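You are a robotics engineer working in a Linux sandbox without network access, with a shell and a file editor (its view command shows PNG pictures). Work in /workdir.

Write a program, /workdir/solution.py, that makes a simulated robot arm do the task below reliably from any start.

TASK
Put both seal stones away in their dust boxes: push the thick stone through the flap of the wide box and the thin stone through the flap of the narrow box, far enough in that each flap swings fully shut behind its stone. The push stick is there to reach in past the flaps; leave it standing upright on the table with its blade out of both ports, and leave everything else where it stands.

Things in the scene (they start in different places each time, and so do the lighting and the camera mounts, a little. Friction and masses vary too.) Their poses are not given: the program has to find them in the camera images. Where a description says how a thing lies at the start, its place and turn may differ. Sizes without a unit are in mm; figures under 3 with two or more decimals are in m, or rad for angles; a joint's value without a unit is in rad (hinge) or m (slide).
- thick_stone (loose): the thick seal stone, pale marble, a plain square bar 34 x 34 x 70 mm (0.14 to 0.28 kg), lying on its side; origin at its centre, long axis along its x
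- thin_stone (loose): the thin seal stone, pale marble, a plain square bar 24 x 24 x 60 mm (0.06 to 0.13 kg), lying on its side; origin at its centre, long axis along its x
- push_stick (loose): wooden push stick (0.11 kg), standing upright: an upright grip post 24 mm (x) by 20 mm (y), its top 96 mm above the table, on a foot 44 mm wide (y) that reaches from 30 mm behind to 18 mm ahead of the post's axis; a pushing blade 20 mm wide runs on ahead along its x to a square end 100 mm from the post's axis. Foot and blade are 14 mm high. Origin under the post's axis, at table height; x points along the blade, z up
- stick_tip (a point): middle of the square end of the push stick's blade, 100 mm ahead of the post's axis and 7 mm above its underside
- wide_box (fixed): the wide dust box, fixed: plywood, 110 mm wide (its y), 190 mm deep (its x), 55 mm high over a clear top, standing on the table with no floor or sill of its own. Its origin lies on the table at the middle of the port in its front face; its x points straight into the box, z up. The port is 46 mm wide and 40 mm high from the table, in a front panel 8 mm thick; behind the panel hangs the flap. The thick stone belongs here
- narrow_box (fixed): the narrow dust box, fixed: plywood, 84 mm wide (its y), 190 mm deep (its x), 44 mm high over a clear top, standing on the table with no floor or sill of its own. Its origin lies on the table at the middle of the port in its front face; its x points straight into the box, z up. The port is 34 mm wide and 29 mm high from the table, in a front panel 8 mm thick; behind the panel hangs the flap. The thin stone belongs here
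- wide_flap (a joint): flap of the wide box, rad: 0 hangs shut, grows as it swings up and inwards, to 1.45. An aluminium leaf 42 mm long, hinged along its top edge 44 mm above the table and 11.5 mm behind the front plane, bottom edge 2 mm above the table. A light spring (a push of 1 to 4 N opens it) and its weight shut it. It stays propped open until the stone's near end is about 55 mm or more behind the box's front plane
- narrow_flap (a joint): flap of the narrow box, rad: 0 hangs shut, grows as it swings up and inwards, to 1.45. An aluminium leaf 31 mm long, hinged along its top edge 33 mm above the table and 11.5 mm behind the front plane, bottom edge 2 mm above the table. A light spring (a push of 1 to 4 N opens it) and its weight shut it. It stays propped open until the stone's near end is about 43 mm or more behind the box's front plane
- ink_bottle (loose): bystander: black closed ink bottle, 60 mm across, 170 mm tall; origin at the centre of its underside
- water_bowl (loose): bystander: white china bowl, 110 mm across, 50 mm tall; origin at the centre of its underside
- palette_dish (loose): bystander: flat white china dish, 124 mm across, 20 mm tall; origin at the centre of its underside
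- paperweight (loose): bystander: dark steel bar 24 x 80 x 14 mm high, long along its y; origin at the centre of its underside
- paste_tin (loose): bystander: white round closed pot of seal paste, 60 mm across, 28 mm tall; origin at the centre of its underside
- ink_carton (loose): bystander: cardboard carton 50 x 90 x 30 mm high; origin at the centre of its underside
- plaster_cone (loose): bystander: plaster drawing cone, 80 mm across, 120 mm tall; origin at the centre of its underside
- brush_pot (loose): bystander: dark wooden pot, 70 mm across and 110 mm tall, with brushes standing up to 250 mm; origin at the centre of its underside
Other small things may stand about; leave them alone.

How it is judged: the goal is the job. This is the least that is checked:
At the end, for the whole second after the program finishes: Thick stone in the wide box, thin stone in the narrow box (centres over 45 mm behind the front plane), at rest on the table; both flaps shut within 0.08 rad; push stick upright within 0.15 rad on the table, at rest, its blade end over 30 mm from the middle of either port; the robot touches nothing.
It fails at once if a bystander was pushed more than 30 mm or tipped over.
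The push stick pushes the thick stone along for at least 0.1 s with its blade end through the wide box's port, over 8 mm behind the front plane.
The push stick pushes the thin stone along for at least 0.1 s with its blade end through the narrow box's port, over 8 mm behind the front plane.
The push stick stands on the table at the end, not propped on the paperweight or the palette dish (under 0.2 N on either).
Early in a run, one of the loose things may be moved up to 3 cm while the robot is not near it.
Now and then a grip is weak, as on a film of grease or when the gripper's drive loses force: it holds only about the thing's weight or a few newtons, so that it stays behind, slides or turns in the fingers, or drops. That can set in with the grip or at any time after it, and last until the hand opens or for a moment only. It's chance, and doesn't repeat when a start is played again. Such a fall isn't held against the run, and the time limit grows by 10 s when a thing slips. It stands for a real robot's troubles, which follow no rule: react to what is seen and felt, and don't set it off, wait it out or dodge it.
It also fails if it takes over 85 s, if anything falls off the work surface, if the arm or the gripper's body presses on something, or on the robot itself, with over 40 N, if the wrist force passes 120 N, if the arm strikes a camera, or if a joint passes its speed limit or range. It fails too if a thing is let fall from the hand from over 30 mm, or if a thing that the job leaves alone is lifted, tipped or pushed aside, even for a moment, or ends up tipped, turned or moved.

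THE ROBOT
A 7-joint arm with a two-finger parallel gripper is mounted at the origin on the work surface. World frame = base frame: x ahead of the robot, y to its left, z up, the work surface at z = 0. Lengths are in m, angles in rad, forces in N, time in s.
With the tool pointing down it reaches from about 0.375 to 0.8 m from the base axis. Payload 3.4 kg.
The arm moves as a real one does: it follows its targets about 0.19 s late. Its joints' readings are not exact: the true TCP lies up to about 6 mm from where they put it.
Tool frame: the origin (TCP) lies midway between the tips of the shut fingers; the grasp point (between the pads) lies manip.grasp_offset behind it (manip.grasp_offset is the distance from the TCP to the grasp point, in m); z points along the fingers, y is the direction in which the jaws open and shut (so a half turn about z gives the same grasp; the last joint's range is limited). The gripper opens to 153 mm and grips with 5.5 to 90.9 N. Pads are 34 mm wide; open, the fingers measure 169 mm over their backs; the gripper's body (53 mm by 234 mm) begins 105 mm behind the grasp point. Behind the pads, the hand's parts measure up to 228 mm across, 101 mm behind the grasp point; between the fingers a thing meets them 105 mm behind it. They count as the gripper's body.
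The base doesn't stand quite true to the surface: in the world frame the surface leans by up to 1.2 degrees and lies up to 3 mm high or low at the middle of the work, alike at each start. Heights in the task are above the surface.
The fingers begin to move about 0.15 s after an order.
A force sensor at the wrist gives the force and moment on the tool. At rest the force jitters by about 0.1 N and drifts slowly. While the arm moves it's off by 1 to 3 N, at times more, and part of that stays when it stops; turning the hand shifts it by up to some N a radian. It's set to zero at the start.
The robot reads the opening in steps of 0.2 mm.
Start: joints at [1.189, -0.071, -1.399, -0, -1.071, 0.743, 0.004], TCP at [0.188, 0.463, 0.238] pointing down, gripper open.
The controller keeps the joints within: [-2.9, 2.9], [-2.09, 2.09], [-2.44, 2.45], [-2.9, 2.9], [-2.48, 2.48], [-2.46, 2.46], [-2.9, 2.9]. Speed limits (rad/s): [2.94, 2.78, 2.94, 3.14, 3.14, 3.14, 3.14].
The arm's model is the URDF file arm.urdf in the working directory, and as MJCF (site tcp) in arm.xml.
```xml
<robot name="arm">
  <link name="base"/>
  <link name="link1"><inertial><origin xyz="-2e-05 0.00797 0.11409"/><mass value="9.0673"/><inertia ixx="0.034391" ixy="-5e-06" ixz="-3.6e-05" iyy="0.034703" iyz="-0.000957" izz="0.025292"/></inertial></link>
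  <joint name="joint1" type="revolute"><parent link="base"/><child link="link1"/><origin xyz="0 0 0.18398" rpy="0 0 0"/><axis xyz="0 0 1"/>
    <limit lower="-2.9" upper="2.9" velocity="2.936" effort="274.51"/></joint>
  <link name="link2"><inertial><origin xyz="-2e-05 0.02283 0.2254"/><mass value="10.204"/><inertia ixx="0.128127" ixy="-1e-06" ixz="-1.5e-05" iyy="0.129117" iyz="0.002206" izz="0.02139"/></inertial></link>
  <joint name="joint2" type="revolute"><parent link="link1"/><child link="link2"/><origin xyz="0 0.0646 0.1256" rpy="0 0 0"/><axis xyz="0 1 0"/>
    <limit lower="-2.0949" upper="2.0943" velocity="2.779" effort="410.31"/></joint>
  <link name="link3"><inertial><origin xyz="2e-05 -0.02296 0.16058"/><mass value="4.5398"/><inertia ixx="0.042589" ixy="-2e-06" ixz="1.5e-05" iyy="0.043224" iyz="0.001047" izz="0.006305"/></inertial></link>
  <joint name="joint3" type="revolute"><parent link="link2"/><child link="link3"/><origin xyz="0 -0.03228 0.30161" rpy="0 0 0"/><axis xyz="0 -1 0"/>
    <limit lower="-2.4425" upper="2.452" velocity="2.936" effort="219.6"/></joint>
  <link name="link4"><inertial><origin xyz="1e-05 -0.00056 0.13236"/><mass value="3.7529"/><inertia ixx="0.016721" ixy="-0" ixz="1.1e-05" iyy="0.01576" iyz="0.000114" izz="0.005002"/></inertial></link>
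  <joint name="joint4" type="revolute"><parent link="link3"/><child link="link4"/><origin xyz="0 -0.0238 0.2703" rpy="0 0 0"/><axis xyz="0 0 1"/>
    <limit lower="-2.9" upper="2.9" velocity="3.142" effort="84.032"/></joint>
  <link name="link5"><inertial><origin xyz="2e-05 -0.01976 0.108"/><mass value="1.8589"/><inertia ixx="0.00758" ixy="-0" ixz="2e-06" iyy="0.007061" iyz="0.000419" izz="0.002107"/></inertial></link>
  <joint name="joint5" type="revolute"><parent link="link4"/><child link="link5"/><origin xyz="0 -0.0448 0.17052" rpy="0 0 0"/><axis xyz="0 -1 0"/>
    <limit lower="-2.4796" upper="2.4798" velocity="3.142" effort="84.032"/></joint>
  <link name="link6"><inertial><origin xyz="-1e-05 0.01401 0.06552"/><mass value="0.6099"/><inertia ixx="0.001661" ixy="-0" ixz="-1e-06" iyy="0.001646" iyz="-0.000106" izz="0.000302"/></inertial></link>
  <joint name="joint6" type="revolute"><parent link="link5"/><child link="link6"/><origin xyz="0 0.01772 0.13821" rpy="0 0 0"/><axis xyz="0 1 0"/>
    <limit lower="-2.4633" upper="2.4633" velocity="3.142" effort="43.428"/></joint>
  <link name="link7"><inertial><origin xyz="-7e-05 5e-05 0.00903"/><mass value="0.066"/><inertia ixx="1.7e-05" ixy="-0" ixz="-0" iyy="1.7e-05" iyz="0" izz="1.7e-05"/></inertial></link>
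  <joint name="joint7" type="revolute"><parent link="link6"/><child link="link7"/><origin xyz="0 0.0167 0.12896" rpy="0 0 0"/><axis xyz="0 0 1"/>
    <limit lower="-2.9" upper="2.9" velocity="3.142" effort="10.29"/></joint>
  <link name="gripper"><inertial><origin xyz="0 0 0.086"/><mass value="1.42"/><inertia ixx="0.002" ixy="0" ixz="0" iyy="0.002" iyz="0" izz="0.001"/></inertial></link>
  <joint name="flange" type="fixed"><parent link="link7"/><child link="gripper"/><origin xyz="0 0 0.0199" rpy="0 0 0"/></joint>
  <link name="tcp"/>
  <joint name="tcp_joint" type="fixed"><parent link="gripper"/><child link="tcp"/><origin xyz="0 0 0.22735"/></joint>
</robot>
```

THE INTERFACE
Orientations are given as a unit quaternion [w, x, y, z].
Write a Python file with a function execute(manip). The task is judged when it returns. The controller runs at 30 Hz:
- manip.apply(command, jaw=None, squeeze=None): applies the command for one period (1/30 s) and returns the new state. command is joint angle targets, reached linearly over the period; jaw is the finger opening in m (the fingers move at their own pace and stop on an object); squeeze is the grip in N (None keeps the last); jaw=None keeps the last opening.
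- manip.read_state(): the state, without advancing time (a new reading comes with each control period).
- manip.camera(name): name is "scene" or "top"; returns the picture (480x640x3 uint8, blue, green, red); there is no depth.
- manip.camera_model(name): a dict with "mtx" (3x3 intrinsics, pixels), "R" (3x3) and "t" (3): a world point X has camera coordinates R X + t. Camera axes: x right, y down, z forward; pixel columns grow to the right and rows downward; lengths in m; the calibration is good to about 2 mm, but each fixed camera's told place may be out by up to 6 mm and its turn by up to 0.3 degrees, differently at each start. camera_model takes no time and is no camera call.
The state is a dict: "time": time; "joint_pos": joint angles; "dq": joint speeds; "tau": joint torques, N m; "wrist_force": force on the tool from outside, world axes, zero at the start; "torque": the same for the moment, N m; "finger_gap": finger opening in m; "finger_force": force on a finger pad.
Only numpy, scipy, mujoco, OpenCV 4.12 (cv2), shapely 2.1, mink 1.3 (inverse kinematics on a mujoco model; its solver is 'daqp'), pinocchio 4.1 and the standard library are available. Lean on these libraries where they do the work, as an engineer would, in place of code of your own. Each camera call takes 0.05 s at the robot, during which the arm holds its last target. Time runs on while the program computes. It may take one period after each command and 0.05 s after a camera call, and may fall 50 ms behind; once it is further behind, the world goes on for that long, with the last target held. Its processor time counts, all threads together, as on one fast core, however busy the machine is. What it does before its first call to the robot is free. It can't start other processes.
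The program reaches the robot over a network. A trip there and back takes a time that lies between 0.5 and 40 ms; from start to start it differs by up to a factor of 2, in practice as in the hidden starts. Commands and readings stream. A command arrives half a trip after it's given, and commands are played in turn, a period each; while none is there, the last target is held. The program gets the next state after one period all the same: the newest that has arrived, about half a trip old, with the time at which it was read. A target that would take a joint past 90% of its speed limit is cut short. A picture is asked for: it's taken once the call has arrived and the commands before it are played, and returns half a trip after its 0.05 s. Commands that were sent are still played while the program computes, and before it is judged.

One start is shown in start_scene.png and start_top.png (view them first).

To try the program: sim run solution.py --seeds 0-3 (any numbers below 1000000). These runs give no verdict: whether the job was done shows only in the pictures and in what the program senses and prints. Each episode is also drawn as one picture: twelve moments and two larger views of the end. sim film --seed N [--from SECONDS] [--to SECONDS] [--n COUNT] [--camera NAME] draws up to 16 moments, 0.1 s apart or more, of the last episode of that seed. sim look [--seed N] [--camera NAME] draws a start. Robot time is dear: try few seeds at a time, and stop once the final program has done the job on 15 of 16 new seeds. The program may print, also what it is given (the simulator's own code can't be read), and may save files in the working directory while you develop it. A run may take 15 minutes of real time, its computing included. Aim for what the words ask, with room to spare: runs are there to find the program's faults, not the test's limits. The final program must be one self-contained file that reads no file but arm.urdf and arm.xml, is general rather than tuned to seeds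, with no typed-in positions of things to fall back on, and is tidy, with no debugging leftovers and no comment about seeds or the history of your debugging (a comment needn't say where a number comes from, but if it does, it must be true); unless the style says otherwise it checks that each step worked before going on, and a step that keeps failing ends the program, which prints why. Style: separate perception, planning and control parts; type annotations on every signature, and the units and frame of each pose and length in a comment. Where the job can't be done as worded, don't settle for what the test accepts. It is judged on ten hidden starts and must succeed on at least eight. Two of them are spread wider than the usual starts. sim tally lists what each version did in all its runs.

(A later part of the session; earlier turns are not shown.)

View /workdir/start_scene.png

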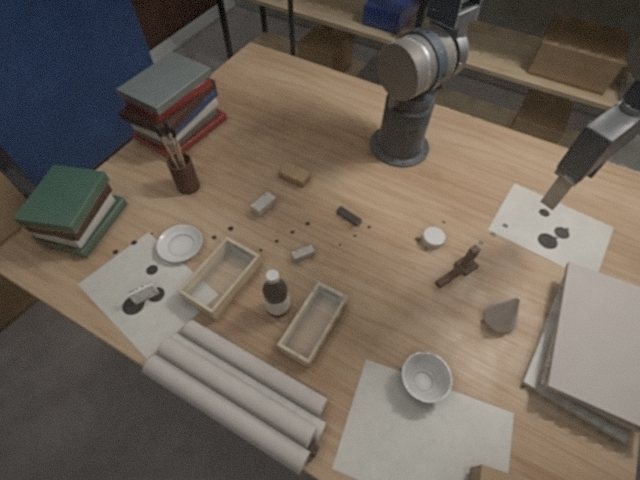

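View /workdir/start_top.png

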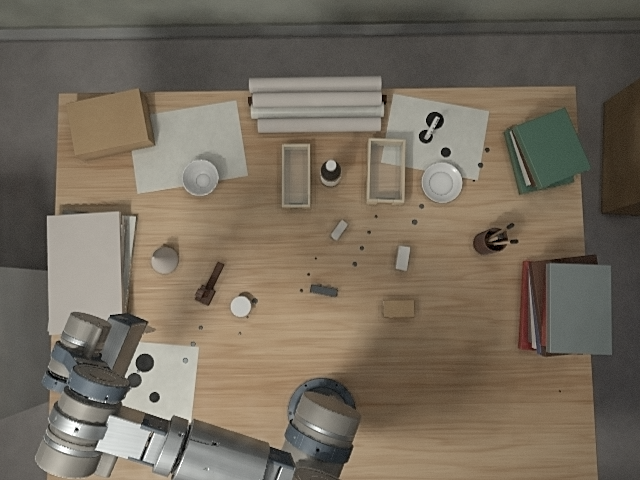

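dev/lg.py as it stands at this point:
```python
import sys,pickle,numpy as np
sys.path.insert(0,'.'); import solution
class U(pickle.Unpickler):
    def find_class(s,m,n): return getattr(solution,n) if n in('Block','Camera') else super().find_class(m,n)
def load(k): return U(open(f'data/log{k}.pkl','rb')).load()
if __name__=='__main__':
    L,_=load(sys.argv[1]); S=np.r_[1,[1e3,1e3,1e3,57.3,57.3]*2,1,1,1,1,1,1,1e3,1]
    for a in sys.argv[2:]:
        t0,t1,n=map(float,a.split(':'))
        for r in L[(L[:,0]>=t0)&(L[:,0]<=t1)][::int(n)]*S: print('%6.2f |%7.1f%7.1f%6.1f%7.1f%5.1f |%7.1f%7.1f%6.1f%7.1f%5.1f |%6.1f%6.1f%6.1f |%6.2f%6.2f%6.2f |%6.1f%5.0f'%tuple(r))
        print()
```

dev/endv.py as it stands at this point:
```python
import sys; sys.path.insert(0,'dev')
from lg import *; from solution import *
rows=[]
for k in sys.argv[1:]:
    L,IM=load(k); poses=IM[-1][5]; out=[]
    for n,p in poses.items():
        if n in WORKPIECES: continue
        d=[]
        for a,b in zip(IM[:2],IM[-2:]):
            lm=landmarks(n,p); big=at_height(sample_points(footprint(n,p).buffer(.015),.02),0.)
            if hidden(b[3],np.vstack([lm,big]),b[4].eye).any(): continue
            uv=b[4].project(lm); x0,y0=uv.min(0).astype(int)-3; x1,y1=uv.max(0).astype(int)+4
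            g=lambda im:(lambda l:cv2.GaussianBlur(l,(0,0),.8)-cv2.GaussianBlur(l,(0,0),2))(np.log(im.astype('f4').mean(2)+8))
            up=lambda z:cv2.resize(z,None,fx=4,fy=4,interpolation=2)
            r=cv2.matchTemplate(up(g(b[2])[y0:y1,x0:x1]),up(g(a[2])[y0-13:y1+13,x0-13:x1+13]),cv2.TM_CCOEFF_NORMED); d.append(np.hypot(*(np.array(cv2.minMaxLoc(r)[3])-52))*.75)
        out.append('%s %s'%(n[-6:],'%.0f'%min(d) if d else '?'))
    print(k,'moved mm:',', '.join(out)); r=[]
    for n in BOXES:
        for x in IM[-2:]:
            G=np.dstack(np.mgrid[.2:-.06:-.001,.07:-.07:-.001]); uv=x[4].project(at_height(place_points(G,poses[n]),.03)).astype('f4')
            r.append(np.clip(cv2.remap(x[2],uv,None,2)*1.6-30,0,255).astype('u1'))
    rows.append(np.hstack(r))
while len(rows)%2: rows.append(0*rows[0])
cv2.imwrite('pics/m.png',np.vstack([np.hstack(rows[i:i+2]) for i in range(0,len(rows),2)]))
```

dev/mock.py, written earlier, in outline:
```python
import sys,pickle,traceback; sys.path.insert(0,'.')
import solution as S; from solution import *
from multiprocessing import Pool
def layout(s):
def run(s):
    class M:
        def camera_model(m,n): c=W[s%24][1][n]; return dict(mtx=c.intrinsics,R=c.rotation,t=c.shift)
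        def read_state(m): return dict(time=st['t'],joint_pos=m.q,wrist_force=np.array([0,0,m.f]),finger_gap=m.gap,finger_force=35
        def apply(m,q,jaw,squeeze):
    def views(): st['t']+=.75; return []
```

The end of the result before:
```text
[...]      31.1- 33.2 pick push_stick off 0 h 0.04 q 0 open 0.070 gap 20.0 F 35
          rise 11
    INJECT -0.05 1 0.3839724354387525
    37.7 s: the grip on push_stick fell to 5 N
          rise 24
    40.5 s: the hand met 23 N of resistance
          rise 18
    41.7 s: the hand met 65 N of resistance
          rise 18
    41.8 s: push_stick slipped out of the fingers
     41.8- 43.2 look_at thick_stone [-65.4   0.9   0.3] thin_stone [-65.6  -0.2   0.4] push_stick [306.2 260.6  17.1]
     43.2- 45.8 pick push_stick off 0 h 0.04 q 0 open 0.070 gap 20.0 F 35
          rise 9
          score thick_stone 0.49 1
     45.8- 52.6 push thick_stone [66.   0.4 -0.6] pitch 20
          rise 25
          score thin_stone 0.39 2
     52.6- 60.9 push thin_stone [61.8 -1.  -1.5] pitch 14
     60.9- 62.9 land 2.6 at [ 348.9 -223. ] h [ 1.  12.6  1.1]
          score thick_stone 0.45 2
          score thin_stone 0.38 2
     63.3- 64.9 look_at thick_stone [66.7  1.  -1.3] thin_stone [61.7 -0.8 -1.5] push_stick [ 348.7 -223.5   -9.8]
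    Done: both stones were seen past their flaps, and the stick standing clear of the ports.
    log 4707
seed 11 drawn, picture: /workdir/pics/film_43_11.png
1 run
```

```bash
cd /workdir; python dev/lg.py 4707 37.2:42:3 | cut -c1-42,58-64,77-; python dev/endv.py 4707 7762; sim film --seed 11 --from 37 --to 43 --n 12 --camera scene
python - <<'E'
import sys; sys.path.insert(0,'dev')
from mock import *
np.set_printoptions(precision=3,suppress=True)
for s in (289,218):
  T=layout(s); print({k:v for k,v in T.items()}); p=Planner(T,[],np.array([.5,0,.1,0,0]))
  print(p.staging(PAIRS[0],.015),p.staging(PAIRS[0],.015,[STICK]))
E
```

View /workdir/pics/film_43_11.png

```text
 37.22 |  332.4  249.6  79.3  -10.7 22.0 | 80.9     0.1   1.2  -0.3 | -0.14 -0.66 -0.02 |  20.0   35
 37.32 |  334.6  249.2  79.3  -10.7 22.0 | 80.2    -0.9   1.4  -0.2 | -0.14 -0.56 -0.01 |  20.0   35
 37.42 |  336.8  248.8  79.3  -10.7 22.0 | 79.8    -0.8   1.5  -0.8 | -0.13 -0.46 -0.02 |  20.0   35
 37.52 |  338.9  248.3  79.3  -10.7 22.0 | 79.6    -1.0   1.0  -0.7 | -0.11 -0.47 -0.01 |  20.0   35
 37.62 |  341.1  247.9  79.3  -10.7 22.0 | 79.3    -0.1   1.7  -0.3 | -0.10 -0.50 -0.02 |  20.0    5
 37.72 |  341.8  247.8  79.3  -10.7 22.0 | 79.2    -0.7   1.3  -0.5 | -0.10 -0.47 -0.01 |  20.0    5
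 37.82 |  341.8  247.8  79.3  -10.7 22.0 | 79.1    -0.3   1.3  -0.7 | -0.11 -0.49 -0.01 |  20.0   35
 37.92 |  341.8  247.8  79.3  -10.7 22.0 | 79.2    -0.3   1.2   0.6 | -0.12 -0.51 -0.01 |  24.7    0
 38.02 |  341.8  247.8  79.3  -10.7 22.0 | 79.3    -0.5   1.1   0.8 | -0.11 -0.51 -0.02 |  37.6    0
 38.12 |  341.8  247.8  79.3  -10.7 22.0 | 79.3    -0.5   1.5   0.5 | -0.11 -0.51 -0.01 |  39.7    0
 38.22 |  341.8  247.8  79.3  -10.7 22.0 | 79.3    -0.6   1.9   0.8 |  0.01 -0.48 -0.07 |  29.4    0
 38.32 |  341.8  247.8  79.3  -10.7 22.0 | 79.3    -0.2   1.3  -0.3 | -0.14 -0.63 -0.02 |  19.0   35
 38.52 |  341.8  247.8  80.1  -10.7 22.0 | 79.3    -0.4   1.4   0.1 | -0.11 -0.55 -0.02 |  19.0   35
 38.62 |  341.8  247.8  86.5  -10.7 22.0 | 79.3    -0.2   1.2  -0.6 | -0.14 -0.63 -0.01 |  19.0   35
 38.72 |  341.8  247.8  94.4  -10.7 22.0 | 80.7    -0.2   1.6  -1.8 | -0.03 -0.69 -0.06 |  19.0   35
 38.82 |  341.5  247.7  96.6  -10.3 21.9 | 85.9    -0.1   1.8  -0.8 | -0.08 -0.63 -0.04 |  19.0   35
 38.92 |  340.5  247.5  96.2   -8.9 21.5 | 92.6    -0.0   1.2  -0.4 | -0.15 -0.60 -0.01 |  19.0   35
 39.02 |  338.5  247.1  95.3   -6.0 20.7 | 96.0     0.3   1.2  -0.1 | -0.12 -0.58 -0.02 |  19.0   35
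 39.12 |  335.9  246.9  93.9   -1.3 19.3 | 96.3     0.4   1.0   0.2 | -0.05 -0.62 -0.05 |  19.0   35
 39.22 |  333.1  247.4  91.9    4.9 17.4 | 95.1     0.5   1.7  -0.1 |  0.01 -0.61 -0.06 |  19.0   35
 39.32 |  331.2  249.5  89.4   12.5 15.1 | 93.5     0.5   1.4   0.1 |  0.04 -0.55 -0.05 |  19.0   35
 39.42 |  331.5  254.1  86.3   20.8 12.3 | 91.6     0.0   1.1  -0.5 |  0.09 -0.49 -0.04 |  19.0   35
 39.52 |  334.7  262.0  83.1   28.8  9.3 | 89.2    -0.0   1.8  -0.7 |  0.15 -0.40 -0.04 |  19.0   35
 39.62 |  340.9  273.7  79.8   35.5  6.3 | 86.4    -1.7   1.2   0.4 |  0.06 -0.29 -0.01 |  19.0   35
 39.72 |  349.0  289.2  77.0   39.3  3.3 | 83.7    -1.3   1.1   7.4 | -0.20  0.05  0.01 |  19.0   35
 39.82 |  353.5  303.8  75.7   37.2  1.1 | 81.0    -4.3   0.1  22.8 | -1.08  1.69 -0.10 |  19.0   35
 39.92 |  340.9  273.7  79.8   35.5  6.3 | 80.3    -7.8  -9.7  46.3 | -3.18  2.60  0.00 |  18.8   35
 40.08 |  331.5  254.1  86.3   20.8 12.3 | 80.9     0.7   2.9   2.6 |  0.25 -0.17  0.00 |  18.8   35
 40.18 |  331.5  254.1  86.3   20.8 12.3 | 82.6    -2.2   1.5  -0.8 |  0.31 -0.01 -0.09 |  18.6   35
 40.28 |  331.5  254.1  86.3   20.8 12.3 | 84.7     0.7   0.5  -0.5 |  0.12 -0.37 -0.03 |  18.6   35
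 40.38 |  331.5  254.1  86.3   20.8 12.3 | 85.7    -0.5   0.7  -0.5 |  0.17 -0.35 -0.03 |  18.6   35
 40.48 |  331.5  254.1  86.3   20.8 12.3 | 86.0    -0.6   1.2  -0.7 |  0.14 -0.31 -0.02 |  18.6   35
 40.58 |  332.4  255.2  86.1   20.8 12.1 | 86.2    -0.4   1.2  -0.7 |  0.12 -0.33 -0.01 |  18.6   35
 40.68 |  335.7  259.3  85.1   20.8 11.4 | 86.2    -0.5   1.1  -0.4 |  0.11 -0.34 -0.01 |  18.6   35
 40.78 |  341.0  266.7  83.2   20.8 10.1 | 86.0    -1.3   0.1  -0.5 |  0.04 -0.28  0.00 |  18.6   35
 40.88 |  346.7  276.7  80.4   20.8  8.1 | 85.1    -1.0   0.5   0.2 |  0.06 -0.29 -0.00 |  18.6   35
 40.98 |  349.6  287.2  76.9   20.8  5.6 | 83.1    -0.6   0.6   0.1 |  0.06 -0.30 -0.00 |  18.6   35
 41.08 |  346.8  295.9  73.2   20.8  3.1 | 80.1     0.4   1.4   3.9 | -0.10 -0.37  0.06 |  18.6   35
 41.18 |  349.4  290.4  75.6   20.8  4.8 | 80.2    -5.2 -14.7  57.9 | -4.64  2.89  0.49 |  18.6   35
 41.28 |  337.3  261.4  84.6   20.8 11.1 | 78.9    -1.0   3.1   0.1 |  0.26 -0.21 -0.02 |   8.9    0
 41.38 |  337.3  261.4  84.6   20.8 11.1 | 77.6    -2.8   1.1  -0.5 |  0.11  0.02 -0.03 |   1.1    0
 41.48 |  337.3  261.4  84.6   20.8 11.1 | 81.0     0.0   0.7   0.1 | -0.00 -0.27 -0.00 |   0.4    0
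 41.58 |  337.3  261.4  84.6   20.8 11.1 | 83.7    -0.1   0.3   0.4 |  0.04 -0.29 -0.00 |   0.4    0
 41.68 |  337.3  261.4  84.6   20.8 11.1 | 84.1    -0.8   0.7   0.3 |  0.09 -0.29 -0.01 |   0.4    0
 41.78 |  337.3  261.4  84.8   20.8 11.1 | 84.3    -0.4   0.8   0.4 |  0.10 -0.29 -0.01 |   0.4    0
 41.88 |  337.3  261.4  93.3   20.8 11.1 | 84.3    -0.5   1.1   0.1 |  0.12 -0.30 -0.02 |   0.4    0
 41.98 |  337.3  261.4 107.6   20.8 11.1 | 85.9    -0.3   1.3  -0.8 |  0.11 -0.32 -0.01 |   0.4    0

4707 moved mm: te_tin 18, r_bowl 0, e_dish 0, weight 1, bottle 0, r_cone 0, carton 0, sh_pot 0
7762 moved mm: te_tin 0, weight 0, bottle 0, r_cone 0, carton ?, e_dish 0, r_bowl 0, sh_pot 0
picture: /workdir/pics/part_1_11.png
{'wide_box': array([ 0.525, -0.223,  0.144]), 'narrow_box': array([ 0.498,  0.239, -0.04 ]), 'ink_bottle': array([ 0.674,  0.035, -0.145]), 'water_bowl': array([0.69, 0.36, 0.07]), 'palette_dish': array([ 0.643, -0.36 ,  0.177]), 'paperweight': array([0.386, 0.037, 0.166]), 'paste_tin': array([0.287, 0.197, 0.065]), 'ink_carton': array([ 0.291, -0.193,  0.296]), 'plaster_cone': array([0.447, 0.483, 0.089]), 'brush_pot': array([ 0.459, -0.492, -0.068]), 'push_stick': array([ 0.374, -0.269, -2.315]), 'thick_stone': array([ 0.369,  0.397, -0.727]), 'thin_stone': array([0.482, 0.016, 1.721])}
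None Transfer(grip=Grip(name='thick_stone', offset=0.0, height=0.006, quarters=1, opening=0.12000000000000001), goal=array([ 0.436, -0.236,  3.285]), cost=np.float64(7.389703231585927))
{'wide_box': array([ 0.661,  0.147, -0.118]), 'narrow_box': array([ 0.664, -0.245, -0.218]), 'ink_bottle': array([ 0.704, -0.022,  0.092]), 'water_bowl': array([ 0.709,  0.425, -0.004]), 'palette_dish': array([ 0.684, -0.388,  0.093]), 'paperweight': array([ 0.381,  0.019, -0.188]), 'paste_tin': array([0.326, 0.212, 0.182]), 'ink_carton': array([ 0.328, -0.217, -0.077]), 'plaster_cone': array([ 0.448,  0.497, -0.08 ]), 'brush_pot': array([ 0.513, -0.45 ,  0.085]), 'push_stick': array([ 0.521, -0.364,  0.293]), 'thick_stone': array([ 0.612, -0.11 , -2.131]), 'thin_stone': array([ 0.439,  0.354, -2.155])}
Transfer(grip=Grip(name='thick_stone', offset=0.0, height=0.006, quarters=2, opening=0.084), goal=array([0.611, 0.153, 3.023]), cost=np.float64(1.0951846686273954)) Transfer(grip=Grip(name='thick_stone', offset=0.0, height=0.006, quarters=2, opening=0.084), goal=array([0.611, 0.153, 3.023]), cost=np.float64(1.0951846686273954))
```

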